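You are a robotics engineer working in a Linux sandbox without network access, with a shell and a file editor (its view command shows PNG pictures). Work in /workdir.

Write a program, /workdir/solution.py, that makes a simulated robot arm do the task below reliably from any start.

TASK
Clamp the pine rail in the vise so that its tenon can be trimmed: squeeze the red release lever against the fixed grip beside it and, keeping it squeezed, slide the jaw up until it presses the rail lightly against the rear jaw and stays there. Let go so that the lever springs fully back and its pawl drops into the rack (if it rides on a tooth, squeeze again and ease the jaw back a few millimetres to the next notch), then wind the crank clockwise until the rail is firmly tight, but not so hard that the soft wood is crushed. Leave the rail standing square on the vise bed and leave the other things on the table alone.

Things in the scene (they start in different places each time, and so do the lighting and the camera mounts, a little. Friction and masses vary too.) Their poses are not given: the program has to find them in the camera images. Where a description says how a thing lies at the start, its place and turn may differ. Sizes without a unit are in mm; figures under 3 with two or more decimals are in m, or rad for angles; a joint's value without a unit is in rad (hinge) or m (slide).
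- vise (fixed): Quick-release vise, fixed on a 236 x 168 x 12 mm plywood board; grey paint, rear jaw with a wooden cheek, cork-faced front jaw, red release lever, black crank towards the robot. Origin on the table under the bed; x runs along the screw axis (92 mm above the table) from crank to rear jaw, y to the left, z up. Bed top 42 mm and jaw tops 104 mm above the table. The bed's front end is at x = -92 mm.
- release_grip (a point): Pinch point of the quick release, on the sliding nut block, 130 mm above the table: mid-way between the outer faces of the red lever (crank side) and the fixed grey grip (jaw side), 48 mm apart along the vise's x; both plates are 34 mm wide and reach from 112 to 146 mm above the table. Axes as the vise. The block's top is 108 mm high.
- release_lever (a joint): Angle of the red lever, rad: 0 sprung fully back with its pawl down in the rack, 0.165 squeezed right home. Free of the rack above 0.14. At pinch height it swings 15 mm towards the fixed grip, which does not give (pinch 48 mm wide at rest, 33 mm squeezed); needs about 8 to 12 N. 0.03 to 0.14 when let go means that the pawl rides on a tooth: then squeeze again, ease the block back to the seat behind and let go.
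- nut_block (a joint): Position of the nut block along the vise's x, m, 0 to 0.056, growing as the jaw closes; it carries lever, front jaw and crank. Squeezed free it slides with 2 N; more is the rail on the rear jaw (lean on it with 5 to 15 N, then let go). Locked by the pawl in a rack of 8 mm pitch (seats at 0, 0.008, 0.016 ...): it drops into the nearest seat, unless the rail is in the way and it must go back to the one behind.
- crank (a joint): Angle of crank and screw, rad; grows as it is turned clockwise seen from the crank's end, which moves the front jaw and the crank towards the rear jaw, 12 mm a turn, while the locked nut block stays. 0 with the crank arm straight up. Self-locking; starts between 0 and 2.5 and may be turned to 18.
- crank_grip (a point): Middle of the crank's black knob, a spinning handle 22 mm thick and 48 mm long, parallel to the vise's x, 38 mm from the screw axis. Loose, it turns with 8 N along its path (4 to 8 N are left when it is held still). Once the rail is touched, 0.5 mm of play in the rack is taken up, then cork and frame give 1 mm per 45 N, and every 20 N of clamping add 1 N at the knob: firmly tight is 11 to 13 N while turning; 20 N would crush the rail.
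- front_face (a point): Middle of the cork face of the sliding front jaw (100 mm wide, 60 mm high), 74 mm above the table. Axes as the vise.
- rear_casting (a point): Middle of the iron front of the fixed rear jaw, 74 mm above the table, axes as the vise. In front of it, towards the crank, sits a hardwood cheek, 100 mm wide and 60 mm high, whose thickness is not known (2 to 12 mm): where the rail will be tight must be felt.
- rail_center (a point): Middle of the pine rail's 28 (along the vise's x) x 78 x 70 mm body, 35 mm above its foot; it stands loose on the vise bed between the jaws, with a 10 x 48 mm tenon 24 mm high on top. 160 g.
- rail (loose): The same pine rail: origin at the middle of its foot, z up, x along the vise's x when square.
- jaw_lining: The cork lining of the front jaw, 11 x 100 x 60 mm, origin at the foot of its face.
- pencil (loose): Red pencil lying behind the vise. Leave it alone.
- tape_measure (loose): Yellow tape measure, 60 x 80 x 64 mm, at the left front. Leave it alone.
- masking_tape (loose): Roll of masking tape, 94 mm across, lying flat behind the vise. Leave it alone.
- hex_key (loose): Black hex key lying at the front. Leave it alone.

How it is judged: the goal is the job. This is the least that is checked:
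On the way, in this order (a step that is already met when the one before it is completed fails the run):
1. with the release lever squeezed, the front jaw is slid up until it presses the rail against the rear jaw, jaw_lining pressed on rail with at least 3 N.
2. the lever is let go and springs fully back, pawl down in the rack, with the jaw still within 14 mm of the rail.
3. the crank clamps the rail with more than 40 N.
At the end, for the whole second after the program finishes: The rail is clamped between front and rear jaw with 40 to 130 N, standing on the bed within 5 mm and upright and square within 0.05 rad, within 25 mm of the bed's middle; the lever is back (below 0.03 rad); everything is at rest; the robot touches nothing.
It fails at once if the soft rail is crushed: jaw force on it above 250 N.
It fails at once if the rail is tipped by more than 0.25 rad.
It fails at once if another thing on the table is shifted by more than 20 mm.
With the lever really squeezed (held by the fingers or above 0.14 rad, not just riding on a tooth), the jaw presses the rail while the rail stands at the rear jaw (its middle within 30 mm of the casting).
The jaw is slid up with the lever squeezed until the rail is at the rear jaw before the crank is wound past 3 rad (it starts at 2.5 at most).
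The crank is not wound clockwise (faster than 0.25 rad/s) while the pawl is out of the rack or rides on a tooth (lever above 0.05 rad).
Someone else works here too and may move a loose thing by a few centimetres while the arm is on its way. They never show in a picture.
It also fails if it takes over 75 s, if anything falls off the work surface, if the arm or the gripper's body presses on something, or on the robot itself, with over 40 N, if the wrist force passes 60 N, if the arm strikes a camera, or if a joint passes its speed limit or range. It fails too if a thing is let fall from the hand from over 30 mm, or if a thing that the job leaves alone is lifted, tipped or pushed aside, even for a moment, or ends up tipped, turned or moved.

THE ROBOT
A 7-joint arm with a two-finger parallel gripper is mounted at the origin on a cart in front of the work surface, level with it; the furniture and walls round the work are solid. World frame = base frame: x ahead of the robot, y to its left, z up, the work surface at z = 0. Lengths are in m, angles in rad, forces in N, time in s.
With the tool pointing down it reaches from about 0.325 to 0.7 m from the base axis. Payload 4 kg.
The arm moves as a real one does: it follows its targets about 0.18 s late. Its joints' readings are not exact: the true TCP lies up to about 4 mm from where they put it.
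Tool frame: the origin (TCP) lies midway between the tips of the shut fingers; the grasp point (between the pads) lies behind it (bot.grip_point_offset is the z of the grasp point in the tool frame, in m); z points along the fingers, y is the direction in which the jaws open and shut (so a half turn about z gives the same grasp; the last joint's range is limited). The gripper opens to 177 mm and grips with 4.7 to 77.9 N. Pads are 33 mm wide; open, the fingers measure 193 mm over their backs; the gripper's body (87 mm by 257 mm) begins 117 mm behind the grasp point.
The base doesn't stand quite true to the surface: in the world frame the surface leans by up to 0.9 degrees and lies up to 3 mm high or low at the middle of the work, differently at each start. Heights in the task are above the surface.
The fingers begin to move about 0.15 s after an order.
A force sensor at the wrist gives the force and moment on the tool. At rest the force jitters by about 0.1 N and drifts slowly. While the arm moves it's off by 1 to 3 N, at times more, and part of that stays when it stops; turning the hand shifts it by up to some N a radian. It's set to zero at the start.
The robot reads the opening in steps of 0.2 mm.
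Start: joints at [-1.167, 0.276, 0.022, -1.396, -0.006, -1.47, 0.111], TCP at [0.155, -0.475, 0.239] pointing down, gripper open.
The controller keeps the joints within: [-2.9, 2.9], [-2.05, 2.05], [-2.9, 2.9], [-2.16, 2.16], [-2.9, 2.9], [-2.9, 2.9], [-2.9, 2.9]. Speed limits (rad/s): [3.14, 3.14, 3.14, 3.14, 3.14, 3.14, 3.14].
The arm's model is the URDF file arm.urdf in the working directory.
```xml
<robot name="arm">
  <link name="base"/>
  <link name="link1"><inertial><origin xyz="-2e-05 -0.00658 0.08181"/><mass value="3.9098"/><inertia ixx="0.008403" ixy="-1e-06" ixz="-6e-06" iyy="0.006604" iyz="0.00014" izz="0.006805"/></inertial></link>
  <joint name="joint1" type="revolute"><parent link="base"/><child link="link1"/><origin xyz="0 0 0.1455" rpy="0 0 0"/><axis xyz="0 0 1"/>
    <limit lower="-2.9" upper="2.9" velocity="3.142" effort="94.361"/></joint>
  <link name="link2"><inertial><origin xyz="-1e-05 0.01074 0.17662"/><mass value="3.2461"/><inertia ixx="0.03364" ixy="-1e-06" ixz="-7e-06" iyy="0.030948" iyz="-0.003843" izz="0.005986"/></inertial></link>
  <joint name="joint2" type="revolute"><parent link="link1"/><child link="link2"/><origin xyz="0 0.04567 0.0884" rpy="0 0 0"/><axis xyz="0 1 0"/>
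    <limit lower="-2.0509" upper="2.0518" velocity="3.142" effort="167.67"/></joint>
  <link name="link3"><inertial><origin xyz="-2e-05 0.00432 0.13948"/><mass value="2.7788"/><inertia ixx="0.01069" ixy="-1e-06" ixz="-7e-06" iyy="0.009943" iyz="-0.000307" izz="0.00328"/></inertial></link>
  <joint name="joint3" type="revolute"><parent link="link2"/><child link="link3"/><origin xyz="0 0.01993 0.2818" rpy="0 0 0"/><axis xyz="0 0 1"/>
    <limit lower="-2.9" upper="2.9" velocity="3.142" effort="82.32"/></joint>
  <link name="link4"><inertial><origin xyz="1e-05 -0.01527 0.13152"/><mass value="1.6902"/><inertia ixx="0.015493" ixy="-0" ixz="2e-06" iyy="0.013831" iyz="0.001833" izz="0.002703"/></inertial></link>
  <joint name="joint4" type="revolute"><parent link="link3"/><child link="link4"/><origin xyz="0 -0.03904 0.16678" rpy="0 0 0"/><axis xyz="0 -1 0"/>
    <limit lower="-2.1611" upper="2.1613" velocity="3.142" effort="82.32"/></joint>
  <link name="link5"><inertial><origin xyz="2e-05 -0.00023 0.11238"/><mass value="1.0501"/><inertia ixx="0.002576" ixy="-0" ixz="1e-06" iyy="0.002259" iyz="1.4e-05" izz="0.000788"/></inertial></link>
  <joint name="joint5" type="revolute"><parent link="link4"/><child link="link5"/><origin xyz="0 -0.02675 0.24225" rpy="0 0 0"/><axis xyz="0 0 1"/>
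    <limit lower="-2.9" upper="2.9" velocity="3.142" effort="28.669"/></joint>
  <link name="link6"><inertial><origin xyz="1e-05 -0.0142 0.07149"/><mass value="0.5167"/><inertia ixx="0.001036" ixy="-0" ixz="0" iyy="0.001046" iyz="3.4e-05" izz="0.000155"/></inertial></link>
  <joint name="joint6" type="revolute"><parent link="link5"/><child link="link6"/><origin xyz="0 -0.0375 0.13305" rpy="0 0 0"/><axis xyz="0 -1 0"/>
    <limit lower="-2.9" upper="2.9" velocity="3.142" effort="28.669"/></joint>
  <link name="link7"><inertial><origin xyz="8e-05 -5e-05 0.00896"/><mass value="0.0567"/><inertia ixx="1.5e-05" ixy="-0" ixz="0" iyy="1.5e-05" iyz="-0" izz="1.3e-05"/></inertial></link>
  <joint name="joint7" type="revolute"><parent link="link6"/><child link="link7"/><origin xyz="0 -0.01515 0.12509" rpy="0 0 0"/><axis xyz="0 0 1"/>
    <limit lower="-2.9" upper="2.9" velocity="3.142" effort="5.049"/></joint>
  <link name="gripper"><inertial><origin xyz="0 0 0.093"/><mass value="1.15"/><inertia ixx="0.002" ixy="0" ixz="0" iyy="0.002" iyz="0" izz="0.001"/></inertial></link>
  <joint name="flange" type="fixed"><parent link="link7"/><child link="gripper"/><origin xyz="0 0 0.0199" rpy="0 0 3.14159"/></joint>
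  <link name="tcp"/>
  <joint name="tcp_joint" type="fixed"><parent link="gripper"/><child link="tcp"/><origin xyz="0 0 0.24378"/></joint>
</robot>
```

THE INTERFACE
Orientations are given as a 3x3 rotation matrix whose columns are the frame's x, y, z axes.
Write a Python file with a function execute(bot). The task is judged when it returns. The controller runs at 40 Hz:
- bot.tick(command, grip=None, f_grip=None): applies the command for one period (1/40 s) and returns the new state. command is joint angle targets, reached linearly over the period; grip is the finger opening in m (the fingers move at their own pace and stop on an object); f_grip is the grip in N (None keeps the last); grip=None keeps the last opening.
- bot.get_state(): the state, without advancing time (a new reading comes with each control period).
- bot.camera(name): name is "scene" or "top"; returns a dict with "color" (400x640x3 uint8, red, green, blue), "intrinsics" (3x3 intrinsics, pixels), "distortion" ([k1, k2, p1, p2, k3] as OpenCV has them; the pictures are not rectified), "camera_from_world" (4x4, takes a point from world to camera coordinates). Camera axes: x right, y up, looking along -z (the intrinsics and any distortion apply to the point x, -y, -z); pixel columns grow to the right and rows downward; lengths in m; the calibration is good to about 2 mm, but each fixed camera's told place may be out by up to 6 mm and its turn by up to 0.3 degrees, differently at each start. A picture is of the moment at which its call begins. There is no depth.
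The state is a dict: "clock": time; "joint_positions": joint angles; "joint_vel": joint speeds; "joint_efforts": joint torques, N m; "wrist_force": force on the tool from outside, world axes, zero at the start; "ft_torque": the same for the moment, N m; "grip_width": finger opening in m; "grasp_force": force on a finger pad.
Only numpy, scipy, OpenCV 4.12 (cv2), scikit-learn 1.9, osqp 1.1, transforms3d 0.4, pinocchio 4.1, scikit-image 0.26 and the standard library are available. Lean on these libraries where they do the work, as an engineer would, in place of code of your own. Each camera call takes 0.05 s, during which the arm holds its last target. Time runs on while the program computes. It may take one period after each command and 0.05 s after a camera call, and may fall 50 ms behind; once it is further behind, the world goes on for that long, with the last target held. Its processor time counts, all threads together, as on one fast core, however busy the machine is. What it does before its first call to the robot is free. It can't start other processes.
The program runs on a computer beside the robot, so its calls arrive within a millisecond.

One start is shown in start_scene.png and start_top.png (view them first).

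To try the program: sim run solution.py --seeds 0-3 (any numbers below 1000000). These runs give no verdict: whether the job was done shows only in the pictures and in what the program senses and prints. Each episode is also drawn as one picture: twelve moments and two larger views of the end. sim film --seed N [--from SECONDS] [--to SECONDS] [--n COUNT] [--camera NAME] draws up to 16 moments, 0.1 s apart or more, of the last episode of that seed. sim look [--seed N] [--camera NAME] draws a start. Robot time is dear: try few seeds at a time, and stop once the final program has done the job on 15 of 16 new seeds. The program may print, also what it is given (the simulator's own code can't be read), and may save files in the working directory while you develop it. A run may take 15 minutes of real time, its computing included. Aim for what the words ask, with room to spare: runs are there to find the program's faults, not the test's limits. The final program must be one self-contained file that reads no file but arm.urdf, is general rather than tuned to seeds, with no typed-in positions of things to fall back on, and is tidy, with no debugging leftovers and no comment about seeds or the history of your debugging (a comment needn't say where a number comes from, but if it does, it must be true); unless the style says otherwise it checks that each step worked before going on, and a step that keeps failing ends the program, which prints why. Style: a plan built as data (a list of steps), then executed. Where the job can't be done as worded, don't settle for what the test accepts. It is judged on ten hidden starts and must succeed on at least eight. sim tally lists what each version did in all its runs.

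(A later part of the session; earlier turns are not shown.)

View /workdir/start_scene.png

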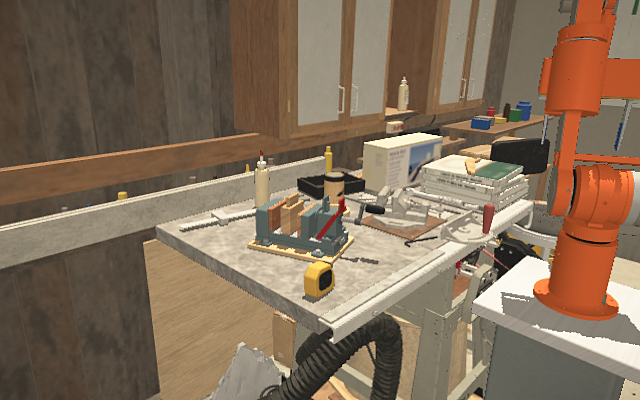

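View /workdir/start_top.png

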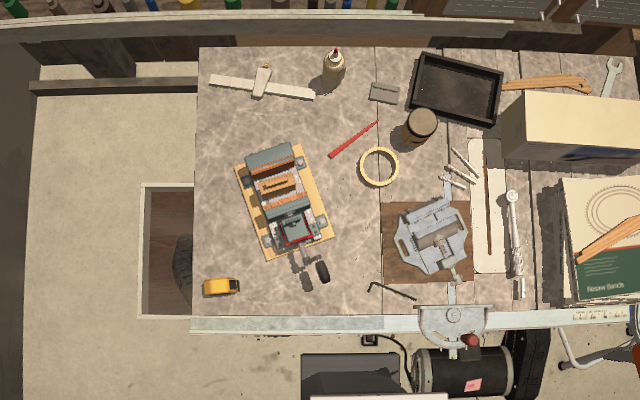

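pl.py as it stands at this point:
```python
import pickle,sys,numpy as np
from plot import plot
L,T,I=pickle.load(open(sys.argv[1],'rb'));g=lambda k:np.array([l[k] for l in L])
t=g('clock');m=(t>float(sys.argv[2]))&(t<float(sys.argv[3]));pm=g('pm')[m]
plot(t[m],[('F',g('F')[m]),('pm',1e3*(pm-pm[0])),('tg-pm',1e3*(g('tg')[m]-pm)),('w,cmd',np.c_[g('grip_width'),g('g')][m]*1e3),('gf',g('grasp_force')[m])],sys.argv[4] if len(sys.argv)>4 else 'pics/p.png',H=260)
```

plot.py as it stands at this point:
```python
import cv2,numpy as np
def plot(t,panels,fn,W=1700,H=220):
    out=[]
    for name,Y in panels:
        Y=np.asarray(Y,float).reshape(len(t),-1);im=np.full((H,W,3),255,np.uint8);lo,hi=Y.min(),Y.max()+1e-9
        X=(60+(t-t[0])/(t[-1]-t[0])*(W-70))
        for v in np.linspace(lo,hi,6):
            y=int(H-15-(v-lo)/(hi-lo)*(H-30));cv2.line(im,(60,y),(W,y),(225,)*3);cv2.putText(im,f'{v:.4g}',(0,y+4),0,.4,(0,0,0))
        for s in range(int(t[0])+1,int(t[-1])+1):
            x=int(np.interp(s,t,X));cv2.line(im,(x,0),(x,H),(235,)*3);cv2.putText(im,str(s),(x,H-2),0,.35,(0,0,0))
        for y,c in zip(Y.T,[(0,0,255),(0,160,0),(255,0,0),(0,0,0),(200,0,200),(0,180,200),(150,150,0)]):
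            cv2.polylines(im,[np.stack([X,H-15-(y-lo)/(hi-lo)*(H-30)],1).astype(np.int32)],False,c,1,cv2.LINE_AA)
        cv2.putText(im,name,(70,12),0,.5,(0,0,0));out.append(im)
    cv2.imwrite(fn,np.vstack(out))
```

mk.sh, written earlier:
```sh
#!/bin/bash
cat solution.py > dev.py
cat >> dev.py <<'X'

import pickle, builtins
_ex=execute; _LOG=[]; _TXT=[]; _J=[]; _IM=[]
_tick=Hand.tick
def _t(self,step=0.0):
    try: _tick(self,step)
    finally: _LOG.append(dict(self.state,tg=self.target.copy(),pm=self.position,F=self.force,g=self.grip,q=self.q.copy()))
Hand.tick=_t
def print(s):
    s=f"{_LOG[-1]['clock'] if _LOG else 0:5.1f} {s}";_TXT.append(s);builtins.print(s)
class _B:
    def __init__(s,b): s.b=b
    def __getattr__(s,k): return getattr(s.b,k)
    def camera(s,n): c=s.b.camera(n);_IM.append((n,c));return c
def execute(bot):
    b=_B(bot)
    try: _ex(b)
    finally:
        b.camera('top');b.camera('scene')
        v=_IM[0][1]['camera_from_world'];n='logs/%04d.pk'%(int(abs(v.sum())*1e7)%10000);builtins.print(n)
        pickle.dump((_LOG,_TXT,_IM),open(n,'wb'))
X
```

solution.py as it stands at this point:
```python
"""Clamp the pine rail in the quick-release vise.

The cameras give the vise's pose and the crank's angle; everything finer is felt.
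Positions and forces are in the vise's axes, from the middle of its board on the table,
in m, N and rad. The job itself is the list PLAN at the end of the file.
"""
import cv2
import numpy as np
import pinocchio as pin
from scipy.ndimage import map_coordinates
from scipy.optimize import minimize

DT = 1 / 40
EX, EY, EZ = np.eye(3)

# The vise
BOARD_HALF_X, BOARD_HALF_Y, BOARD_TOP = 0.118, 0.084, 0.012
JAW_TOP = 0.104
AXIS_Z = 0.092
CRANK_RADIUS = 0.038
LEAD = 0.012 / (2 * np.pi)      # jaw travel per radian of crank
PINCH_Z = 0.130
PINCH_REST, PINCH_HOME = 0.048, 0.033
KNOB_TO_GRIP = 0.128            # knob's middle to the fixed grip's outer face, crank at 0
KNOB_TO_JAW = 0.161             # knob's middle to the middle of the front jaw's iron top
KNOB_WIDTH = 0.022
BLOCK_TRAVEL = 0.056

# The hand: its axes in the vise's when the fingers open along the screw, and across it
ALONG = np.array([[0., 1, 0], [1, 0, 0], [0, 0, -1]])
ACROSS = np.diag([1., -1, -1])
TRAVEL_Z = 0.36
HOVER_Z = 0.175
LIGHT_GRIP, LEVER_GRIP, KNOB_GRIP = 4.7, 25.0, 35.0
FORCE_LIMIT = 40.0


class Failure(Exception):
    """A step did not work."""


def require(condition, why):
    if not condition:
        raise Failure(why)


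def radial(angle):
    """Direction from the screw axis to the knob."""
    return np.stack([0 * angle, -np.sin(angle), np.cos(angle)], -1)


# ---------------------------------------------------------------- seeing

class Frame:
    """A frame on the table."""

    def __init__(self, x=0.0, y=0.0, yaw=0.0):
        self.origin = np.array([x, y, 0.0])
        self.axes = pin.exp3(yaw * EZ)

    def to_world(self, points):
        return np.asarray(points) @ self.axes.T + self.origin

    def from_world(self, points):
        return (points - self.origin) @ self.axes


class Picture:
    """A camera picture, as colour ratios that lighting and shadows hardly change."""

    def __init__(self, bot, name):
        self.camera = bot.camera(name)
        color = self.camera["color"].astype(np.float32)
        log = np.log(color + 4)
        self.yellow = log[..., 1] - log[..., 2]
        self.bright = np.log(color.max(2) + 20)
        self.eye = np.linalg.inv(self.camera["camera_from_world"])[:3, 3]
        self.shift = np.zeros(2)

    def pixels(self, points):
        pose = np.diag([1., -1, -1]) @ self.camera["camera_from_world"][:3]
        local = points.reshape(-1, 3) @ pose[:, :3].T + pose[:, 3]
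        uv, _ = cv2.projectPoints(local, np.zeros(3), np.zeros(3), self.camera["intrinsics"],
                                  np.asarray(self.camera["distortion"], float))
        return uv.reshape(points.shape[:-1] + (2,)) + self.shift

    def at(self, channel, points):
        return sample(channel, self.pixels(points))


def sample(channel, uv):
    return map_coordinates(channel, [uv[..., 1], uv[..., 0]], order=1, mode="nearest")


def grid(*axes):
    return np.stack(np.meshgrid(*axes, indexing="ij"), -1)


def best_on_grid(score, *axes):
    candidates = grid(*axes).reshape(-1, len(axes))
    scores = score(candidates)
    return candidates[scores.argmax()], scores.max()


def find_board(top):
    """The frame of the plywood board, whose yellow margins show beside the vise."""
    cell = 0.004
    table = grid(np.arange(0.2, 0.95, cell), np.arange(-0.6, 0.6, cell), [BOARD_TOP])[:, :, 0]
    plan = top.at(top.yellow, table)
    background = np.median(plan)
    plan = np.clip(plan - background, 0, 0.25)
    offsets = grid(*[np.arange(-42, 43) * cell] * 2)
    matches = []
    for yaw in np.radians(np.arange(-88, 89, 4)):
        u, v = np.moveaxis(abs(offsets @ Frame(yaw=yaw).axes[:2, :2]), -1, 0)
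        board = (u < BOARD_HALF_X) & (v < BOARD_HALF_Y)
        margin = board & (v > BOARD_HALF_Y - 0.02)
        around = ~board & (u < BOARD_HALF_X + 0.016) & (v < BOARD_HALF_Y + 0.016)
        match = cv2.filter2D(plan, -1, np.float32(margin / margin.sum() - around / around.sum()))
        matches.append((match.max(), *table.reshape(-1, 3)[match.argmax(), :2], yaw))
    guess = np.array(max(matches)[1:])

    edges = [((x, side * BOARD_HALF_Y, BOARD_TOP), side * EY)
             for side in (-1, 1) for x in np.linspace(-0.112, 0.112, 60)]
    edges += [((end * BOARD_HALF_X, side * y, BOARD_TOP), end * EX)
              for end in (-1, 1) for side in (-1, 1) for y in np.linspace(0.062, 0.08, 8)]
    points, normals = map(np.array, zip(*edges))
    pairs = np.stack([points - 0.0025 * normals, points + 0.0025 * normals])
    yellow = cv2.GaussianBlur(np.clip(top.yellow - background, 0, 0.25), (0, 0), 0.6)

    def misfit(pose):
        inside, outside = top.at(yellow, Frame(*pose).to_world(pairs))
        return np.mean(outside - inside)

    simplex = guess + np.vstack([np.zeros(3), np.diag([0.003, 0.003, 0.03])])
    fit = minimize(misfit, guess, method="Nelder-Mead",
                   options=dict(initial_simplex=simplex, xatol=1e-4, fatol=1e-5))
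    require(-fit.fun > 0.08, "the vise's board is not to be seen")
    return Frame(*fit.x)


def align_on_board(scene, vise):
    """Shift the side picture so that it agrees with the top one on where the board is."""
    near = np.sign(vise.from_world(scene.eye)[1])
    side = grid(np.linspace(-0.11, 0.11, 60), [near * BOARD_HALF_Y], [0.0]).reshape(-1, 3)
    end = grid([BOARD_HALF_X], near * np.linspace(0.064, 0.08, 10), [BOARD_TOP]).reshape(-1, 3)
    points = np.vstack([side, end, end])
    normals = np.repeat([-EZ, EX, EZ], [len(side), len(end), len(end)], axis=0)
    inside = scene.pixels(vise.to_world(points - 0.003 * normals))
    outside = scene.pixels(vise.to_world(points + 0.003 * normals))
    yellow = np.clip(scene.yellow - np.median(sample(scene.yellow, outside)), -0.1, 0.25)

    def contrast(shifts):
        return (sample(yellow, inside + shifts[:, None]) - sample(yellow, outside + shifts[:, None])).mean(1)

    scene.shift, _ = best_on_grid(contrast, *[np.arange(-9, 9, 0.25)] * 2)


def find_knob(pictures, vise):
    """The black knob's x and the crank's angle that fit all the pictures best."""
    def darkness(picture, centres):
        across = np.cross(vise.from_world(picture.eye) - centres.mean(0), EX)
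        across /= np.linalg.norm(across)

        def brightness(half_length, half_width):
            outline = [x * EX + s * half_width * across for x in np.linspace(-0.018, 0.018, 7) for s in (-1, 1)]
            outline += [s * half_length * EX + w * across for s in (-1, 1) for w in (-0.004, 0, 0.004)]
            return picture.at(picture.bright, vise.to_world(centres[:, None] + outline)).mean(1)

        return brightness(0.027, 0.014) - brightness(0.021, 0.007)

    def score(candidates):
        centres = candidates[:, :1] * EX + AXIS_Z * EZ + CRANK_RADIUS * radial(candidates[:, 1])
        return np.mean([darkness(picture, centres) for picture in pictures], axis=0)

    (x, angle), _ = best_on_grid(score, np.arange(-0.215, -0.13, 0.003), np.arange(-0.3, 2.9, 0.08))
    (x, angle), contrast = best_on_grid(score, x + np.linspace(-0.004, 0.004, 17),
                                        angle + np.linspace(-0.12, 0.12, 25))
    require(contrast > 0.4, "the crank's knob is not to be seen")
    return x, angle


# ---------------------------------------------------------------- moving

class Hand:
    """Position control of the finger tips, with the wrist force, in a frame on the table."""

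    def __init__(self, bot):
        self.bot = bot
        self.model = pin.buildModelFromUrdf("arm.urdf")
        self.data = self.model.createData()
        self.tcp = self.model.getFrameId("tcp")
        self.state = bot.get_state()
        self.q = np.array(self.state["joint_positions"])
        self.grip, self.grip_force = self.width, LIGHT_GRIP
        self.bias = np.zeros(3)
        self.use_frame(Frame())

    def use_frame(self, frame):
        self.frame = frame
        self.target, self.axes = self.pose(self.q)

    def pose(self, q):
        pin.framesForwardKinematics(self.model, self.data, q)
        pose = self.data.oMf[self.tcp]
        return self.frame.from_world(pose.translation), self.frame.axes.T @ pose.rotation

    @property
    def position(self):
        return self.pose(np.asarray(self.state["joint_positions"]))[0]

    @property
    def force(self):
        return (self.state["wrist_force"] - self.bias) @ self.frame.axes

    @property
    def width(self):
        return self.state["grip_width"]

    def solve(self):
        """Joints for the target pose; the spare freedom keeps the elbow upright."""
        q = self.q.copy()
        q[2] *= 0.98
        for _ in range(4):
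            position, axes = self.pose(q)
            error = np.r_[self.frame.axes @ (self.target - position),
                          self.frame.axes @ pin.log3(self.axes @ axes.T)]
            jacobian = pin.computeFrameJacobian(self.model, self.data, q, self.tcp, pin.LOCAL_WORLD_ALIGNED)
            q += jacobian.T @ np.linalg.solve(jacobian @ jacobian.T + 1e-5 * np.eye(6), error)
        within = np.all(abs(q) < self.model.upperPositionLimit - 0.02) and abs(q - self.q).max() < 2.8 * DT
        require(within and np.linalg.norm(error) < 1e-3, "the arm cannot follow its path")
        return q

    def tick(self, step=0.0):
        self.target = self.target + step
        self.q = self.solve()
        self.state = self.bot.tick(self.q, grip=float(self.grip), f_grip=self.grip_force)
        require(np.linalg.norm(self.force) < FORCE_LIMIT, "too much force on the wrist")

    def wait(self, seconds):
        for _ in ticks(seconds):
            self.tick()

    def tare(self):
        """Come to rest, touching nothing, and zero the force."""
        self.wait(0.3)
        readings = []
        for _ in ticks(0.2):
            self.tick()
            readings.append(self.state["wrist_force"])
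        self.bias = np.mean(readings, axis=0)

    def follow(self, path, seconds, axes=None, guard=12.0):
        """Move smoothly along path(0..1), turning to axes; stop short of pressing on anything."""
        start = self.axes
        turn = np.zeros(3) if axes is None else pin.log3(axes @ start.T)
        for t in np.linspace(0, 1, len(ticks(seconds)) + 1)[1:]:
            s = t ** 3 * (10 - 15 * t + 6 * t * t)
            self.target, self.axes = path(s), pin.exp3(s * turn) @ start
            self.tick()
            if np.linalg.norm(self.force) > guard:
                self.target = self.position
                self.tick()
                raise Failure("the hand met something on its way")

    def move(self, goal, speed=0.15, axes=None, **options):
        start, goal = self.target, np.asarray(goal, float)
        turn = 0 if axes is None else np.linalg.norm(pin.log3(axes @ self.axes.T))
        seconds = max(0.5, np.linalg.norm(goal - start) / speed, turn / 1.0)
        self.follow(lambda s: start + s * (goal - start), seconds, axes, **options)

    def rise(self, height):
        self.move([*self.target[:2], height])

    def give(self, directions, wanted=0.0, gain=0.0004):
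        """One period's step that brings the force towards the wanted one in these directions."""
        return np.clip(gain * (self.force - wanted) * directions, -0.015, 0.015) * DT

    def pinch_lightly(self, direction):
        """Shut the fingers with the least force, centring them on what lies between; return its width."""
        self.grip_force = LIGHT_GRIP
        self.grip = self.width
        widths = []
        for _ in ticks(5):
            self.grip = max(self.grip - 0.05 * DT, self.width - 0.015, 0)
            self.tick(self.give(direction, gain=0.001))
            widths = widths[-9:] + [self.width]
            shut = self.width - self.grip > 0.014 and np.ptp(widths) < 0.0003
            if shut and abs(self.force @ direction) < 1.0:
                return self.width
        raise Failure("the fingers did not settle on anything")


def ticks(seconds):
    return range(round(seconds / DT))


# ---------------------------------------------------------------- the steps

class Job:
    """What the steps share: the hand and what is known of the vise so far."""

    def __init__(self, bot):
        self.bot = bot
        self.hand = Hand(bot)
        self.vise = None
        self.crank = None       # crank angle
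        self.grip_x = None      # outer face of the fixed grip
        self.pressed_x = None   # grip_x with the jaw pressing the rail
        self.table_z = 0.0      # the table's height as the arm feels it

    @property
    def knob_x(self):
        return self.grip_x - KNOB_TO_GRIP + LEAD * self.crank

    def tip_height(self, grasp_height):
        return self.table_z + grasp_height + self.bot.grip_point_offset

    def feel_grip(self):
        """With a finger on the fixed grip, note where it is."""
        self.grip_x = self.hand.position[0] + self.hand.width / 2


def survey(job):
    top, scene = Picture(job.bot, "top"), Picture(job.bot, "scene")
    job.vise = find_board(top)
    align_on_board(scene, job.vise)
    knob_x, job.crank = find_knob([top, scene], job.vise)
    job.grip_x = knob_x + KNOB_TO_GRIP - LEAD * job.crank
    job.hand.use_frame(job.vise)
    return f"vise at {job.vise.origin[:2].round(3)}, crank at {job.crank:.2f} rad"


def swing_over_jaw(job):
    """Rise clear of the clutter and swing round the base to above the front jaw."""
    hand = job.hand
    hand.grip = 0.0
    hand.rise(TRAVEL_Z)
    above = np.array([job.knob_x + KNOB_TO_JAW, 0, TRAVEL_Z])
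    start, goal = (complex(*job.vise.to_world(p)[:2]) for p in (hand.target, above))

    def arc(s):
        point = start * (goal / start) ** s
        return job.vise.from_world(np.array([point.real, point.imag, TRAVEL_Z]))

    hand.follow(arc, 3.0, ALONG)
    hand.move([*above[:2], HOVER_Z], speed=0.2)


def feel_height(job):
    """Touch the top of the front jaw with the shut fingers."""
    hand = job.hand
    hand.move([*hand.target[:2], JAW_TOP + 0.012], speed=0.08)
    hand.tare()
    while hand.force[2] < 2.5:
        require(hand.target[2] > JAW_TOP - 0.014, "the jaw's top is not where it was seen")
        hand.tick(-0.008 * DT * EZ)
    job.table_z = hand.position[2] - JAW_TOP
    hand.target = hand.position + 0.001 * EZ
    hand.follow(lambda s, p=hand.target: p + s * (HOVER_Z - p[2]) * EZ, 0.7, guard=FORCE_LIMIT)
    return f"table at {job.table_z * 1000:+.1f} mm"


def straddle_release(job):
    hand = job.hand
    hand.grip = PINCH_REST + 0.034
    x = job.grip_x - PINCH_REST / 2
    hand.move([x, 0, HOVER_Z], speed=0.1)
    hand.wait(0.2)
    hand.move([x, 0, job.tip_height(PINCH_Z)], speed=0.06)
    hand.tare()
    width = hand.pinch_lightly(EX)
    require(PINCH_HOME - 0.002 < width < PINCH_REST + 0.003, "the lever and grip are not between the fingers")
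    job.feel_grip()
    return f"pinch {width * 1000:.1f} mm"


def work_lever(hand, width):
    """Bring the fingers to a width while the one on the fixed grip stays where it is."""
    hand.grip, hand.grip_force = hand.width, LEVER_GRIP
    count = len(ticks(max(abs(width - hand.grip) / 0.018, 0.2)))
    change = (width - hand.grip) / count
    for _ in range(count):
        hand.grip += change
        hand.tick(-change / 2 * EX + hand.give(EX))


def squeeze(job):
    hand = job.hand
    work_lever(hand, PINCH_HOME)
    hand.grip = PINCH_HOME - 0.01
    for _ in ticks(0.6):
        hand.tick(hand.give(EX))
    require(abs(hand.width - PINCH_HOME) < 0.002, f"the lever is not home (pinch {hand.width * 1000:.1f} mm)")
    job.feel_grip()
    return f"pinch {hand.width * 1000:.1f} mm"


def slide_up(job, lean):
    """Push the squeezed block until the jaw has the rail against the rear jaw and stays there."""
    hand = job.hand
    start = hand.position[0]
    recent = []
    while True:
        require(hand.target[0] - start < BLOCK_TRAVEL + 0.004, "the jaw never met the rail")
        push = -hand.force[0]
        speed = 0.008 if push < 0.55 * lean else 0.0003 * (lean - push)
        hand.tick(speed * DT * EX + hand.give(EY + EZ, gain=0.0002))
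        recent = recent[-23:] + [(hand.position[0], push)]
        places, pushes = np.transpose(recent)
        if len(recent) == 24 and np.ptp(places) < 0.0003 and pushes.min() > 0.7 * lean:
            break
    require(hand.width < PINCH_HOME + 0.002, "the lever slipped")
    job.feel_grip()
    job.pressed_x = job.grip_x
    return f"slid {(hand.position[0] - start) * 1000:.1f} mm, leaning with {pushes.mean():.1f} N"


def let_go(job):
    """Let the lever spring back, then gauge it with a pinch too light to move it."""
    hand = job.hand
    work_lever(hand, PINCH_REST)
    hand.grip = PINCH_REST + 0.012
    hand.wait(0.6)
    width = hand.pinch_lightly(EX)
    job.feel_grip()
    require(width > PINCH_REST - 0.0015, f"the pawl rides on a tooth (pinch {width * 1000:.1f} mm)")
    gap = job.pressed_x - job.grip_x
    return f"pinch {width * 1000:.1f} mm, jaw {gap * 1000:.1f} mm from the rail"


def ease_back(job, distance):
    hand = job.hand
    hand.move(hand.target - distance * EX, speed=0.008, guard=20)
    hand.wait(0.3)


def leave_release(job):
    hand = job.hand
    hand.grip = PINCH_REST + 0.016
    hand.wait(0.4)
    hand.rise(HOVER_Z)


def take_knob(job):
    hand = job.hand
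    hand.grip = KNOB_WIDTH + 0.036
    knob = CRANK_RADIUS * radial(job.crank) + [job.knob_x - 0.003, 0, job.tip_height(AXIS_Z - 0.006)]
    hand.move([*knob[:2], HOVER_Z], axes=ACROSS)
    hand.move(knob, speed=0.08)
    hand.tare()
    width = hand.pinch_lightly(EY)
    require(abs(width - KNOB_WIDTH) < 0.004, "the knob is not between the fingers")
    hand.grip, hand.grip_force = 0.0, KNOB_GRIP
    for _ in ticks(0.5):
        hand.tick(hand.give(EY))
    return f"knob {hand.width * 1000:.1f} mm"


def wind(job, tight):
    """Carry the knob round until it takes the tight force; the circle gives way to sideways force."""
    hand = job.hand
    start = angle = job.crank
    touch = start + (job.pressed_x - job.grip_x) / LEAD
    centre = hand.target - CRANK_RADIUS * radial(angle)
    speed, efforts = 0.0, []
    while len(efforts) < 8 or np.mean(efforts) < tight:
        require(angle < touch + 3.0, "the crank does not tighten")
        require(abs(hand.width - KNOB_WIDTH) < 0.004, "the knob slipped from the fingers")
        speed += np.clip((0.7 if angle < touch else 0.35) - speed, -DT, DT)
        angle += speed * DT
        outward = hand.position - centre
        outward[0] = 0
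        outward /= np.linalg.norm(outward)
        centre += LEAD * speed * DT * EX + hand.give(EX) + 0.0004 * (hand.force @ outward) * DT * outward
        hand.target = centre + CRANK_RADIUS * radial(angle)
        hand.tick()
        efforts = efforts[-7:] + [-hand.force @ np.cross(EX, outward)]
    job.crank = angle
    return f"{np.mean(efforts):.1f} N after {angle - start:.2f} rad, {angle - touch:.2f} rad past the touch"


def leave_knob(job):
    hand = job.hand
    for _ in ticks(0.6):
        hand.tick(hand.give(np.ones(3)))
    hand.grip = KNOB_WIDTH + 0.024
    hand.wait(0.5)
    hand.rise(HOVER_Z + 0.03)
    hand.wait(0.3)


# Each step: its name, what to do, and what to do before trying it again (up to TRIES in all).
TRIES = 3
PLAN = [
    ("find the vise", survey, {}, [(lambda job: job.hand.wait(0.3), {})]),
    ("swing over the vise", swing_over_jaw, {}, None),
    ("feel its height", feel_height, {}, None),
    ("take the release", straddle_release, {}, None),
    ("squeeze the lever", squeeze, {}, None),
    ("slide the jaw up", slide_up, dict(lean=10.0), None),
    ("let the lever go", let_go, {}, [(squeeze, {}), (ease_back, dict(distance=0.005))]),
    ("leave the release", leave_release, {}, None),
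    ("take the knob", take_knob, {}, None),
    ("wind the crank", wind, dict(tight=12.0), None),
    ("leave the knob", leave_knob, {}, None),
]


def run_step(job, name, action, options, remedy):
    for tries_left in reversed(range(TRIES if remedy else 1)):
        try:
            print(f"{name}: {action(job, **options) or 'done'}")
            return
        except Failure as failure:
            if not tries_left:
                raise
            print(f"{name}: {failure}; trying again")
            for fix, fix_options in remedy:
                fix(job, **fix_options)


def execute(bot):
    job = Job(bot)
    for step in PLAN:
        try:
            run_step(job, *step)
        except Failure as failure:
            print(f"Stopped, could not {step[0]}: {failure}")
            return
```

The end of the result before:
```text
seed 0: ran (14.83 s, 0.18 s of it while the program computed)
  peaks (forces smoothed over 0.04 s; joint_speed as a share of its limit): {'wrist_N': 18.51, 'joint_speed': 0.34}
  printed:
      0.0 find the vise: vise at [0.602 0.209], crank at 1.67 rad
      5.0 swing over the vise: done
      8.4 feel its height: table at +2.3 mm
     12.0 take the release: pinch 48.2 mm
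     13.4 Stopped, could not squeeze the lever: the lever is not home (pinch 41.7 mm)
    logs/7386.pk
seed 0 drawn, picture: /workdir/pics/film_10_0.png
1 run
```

```bash
cd /workdir; python pl.py logs/7386.pk 6.5 20
```

View /workdir/pics/p.png

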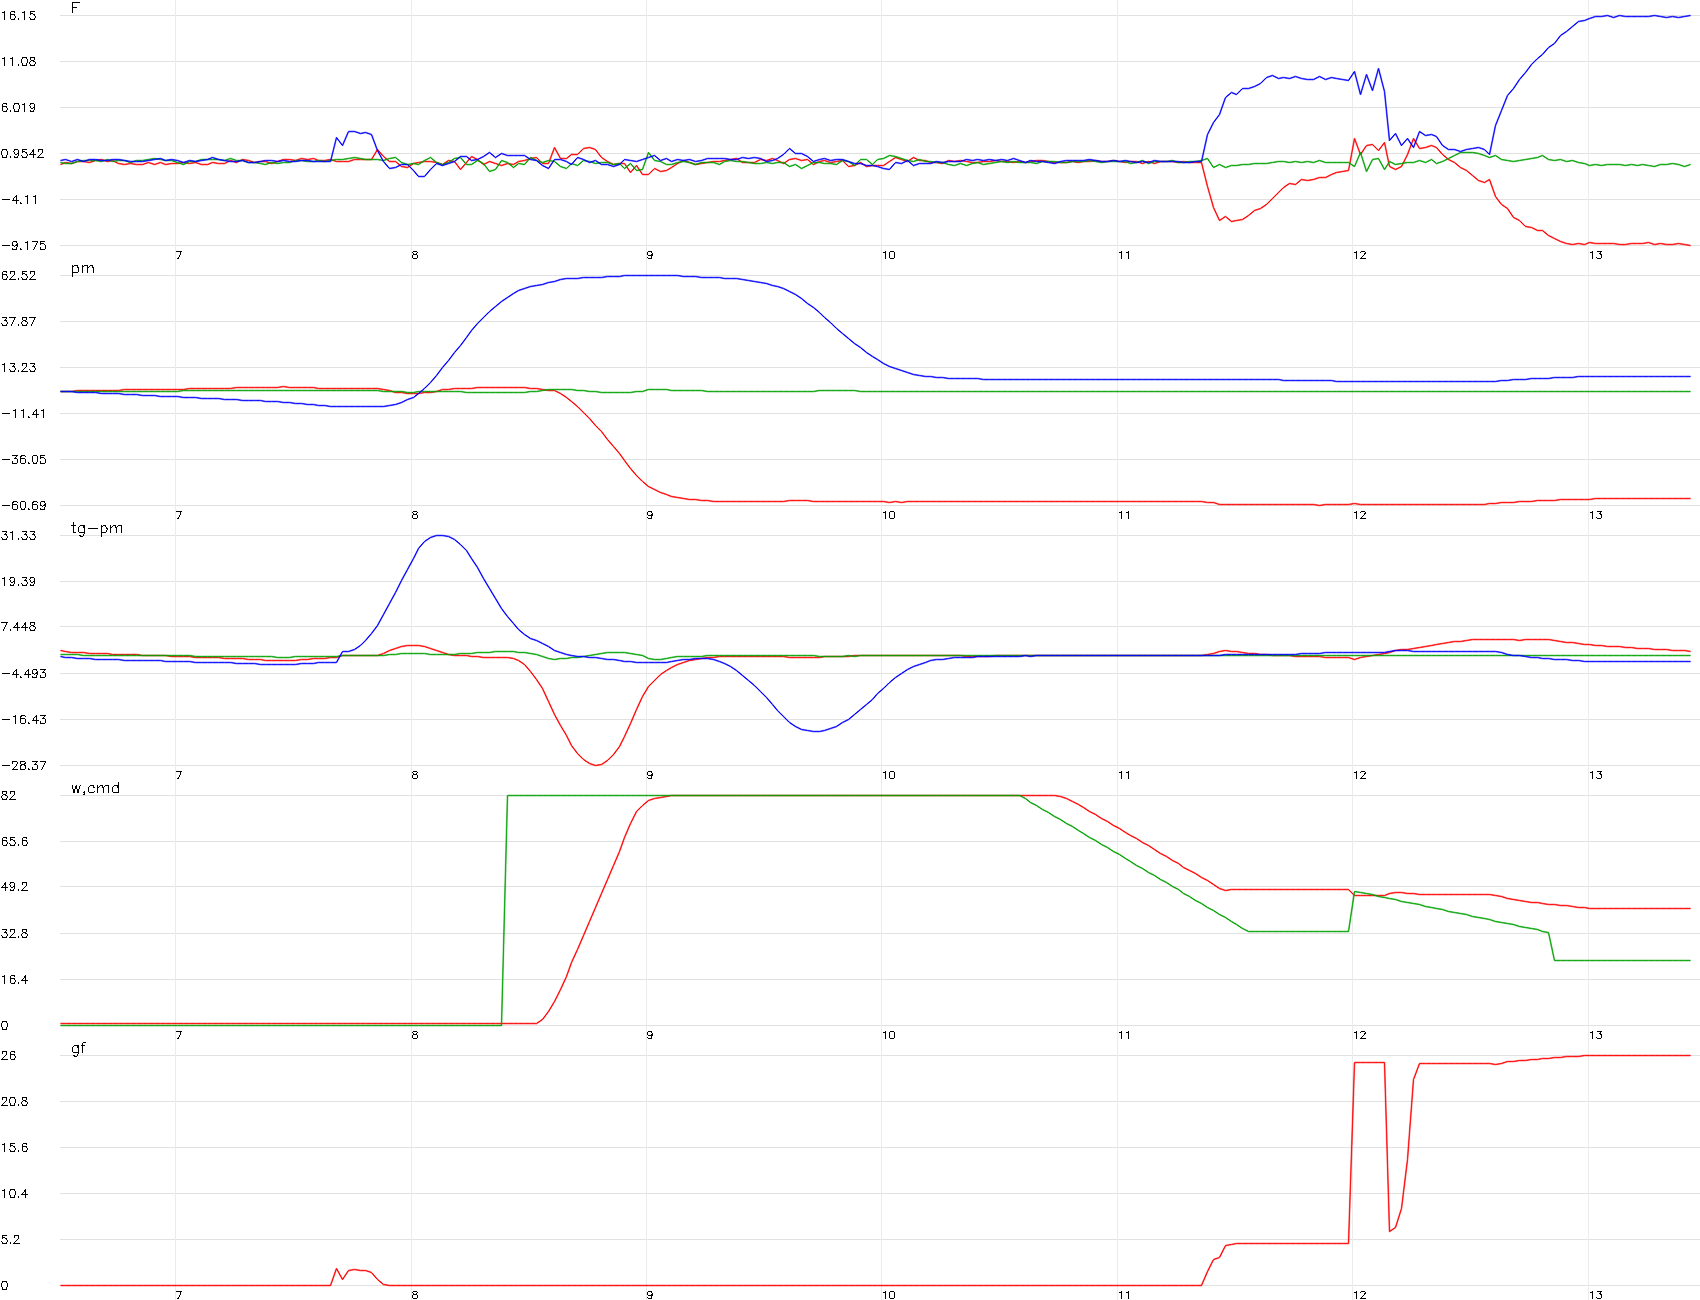

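```bash
cd /workdir; cat > pj.py <<'E'
import pickle,sys,numpy as np
from plot import plot
L,T,I=pickle.load(open(sys.argv[1],'rb'));g=lambda k:np.array([l[k] for l in L])
t=g('clock');m=(t>float(sys.argv[2]))&(t<float(sys.argv[3]));q=g('q');qm=g('joint_positions');e=g('joint_efforts')
P=[]
for j in(0,1,3,5):
    P.append((f'j{j+1} cmd, meas mrad',1e3*(np.c_[q[m,j],qm[m,j]]-q[m,j][0])))
P.append(('effort',e[m]-e[m][0]));P.append(('T',g('ft_torque')[m]))
plot(t[m],P,'pics/p.png')
E
python pj.py logs/7386.pk 10.2 14; sim film --seed 0 --from 11 --to 13.4 --n 4
```

View /workdir/pics/p.png

```text
picture: /workdir/pics/part_0_0.png
```

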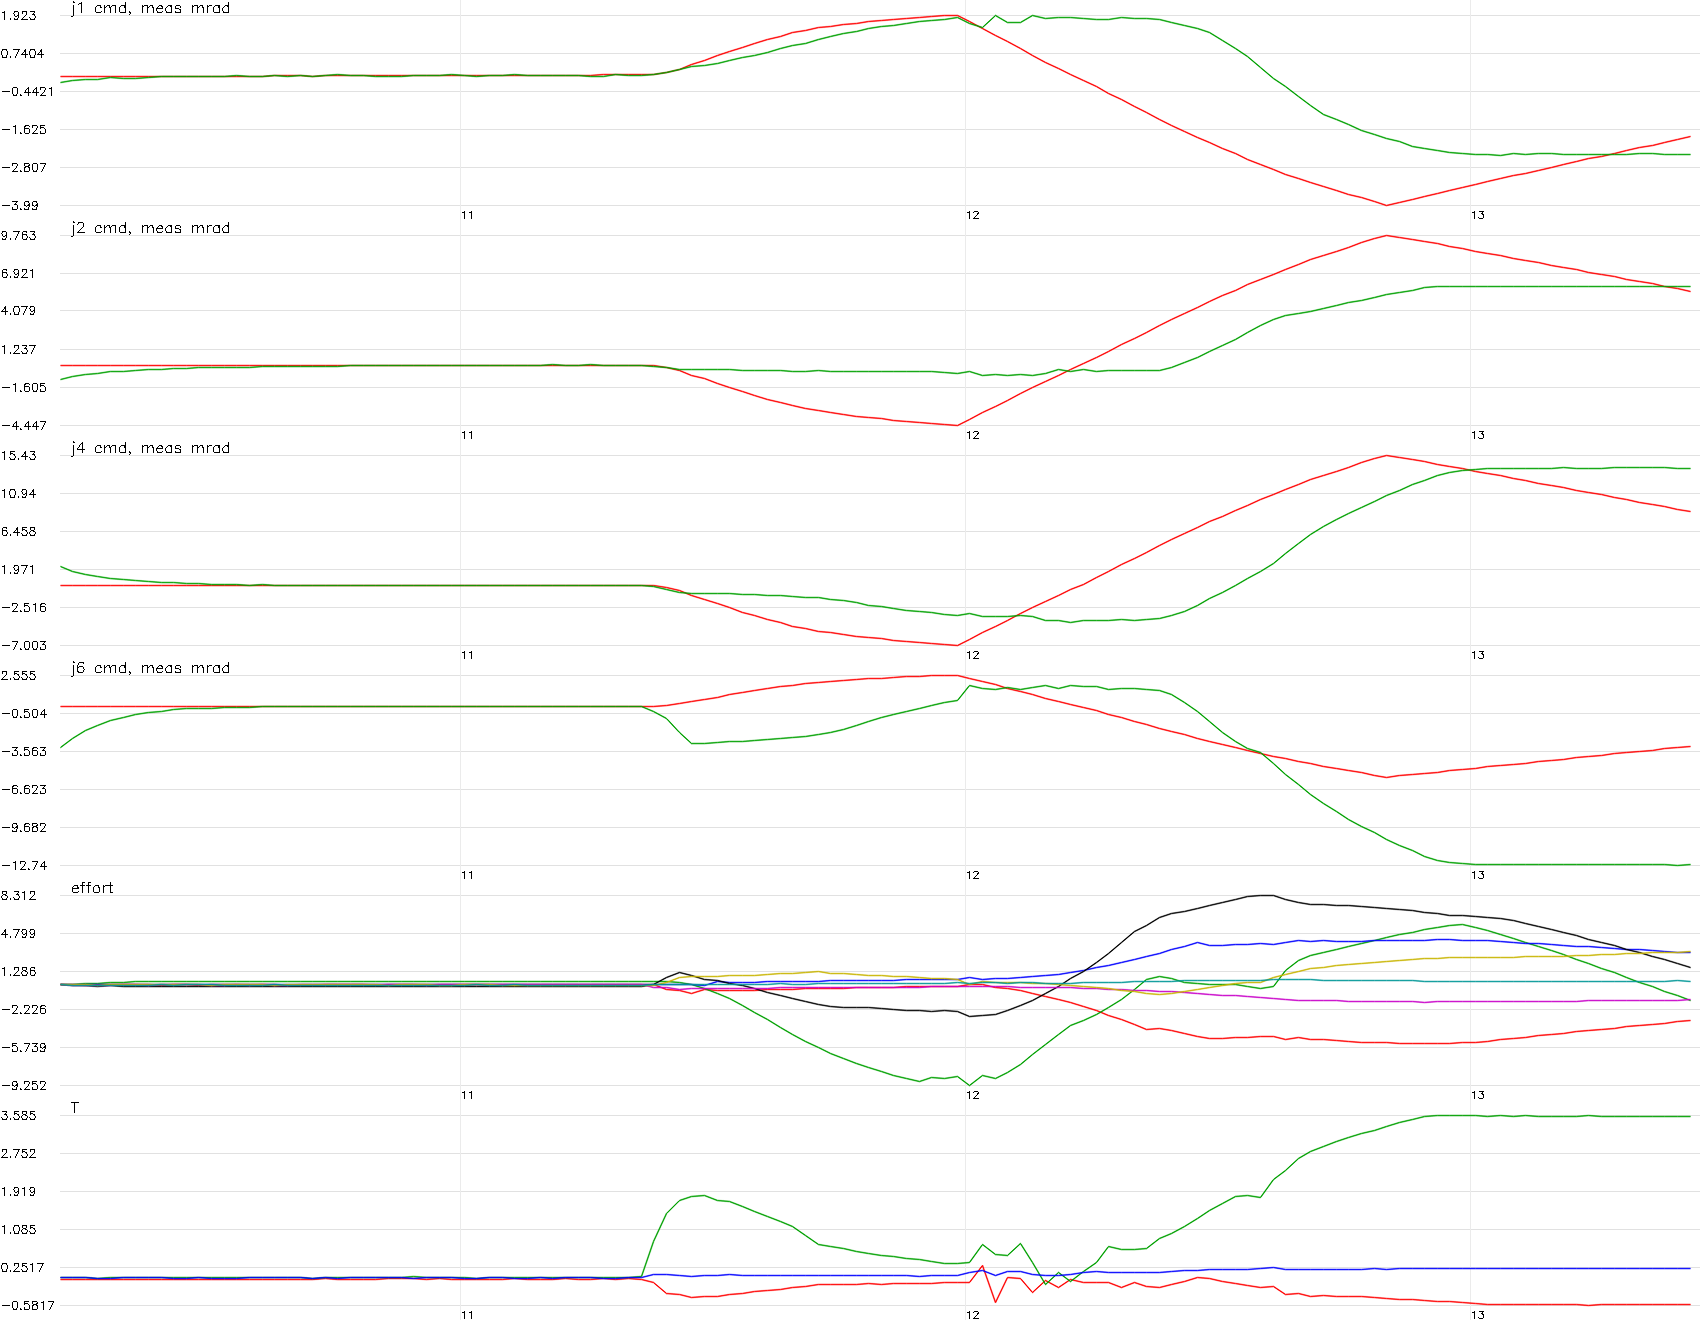

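```bash
cd /workdir; python - <<'E'
s=open('solution.py').read()
def rep(a,b):
    global s
    assert a in s,a
    s=s.replace(a,b)
rep('''KNOB_TO_GRIP =''','''LEVER_LIFT = 0.6                # the lever's plate rises this much per unit of squeeze
KNOB_TO_GRIP =''')
rep('''    """Bring the fingers to a width while the one on the fixed grip stays where it is."""
    hand.grip, hand.grip_force = hand.width, LEVER_GRIP
''','''    """Bring the fingers to a width, one staying at the fixed grip and one following the lever's arc."""
    hand.grip = hand.width
    hand.wait(0.15)
    hand.grip_force = LEVER_GRIP
''')
rep("hand.tick(-change / 2 * EX + hand.give(EX))","hand.tick(-change * (EX / 2 + LEVER_LIFT * EZ) + hand.give(EX))")
rep('''    for _ in ticks(0.6):
        hand.tick(hand.give(EX))
    require(abs(hand.width - PINCH_HOME) < 0.002,''','''    for _ in ticks(0.6):
        hand.tick(hand.give(EX))
    require(abs(hand.width - PINCH_HOME) < 0.003,''')
rep("hand.width < PINCH_HOME + 0.002","hand.width < PINCH_HOME + 0.003")
rep("job.tip_height(PINCH_Z)","job.tip_height(PINCH_Z + 0.002)")
rep("gain=0.0004):","gain=0.0007):")
rep("speed = 0.008 if push < 0.55 * lean else 0.0003 * (lean - push)","speed = min(0.012, 0.0015 * (lean - push))")
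rep("gain=0.0002","gain=0.0004")
rep("while hand.force[2] < 2.5:","while hand.force[2] < 4.0:")
open('solution.py','w').write(s)
E
./mk.sh; sim run dev.py --seeds 0; python pl.py logs/7386.pk 11 24
```

View /workdir/pics/p.png

```text
seed 0: ran (35.51 s, 0.18 s of it while the program computed)
  peaks (forces smoothed over 0.04 s; joint_speed as a share of its limit): {'wrist_N': 16.8, 'joint_speed': 0.54}
  printed:
      0.0 find the vise: vise at [0.602 0.209], crank at 1.67 rad
      5.0 swing over the vise: done
      8.5 feel its height: table at +2.3 mm
     12.1 take the release: pinch 48.2 mm
     13.7 squeeze the lever: pinch 32.1 mm
     17.4 slide the jaw up: slid 34.7 mm, leaning with 10.2 N
     20.2 let the lever go: pinch 48.0 mm, jaw 1.8 mm from the rail
     21.1 leave the release: done
     26.7 take the knob: knob 21.6 mm
     31.6 wind the crank: 12.0 N after 2.14 rad, 1.19 rad past the touch
     34.1 leave the knob: done
    logs/7386.pk
seed 0 drawn, picture: /workdir/pics/film_11_0.png
1 run
```

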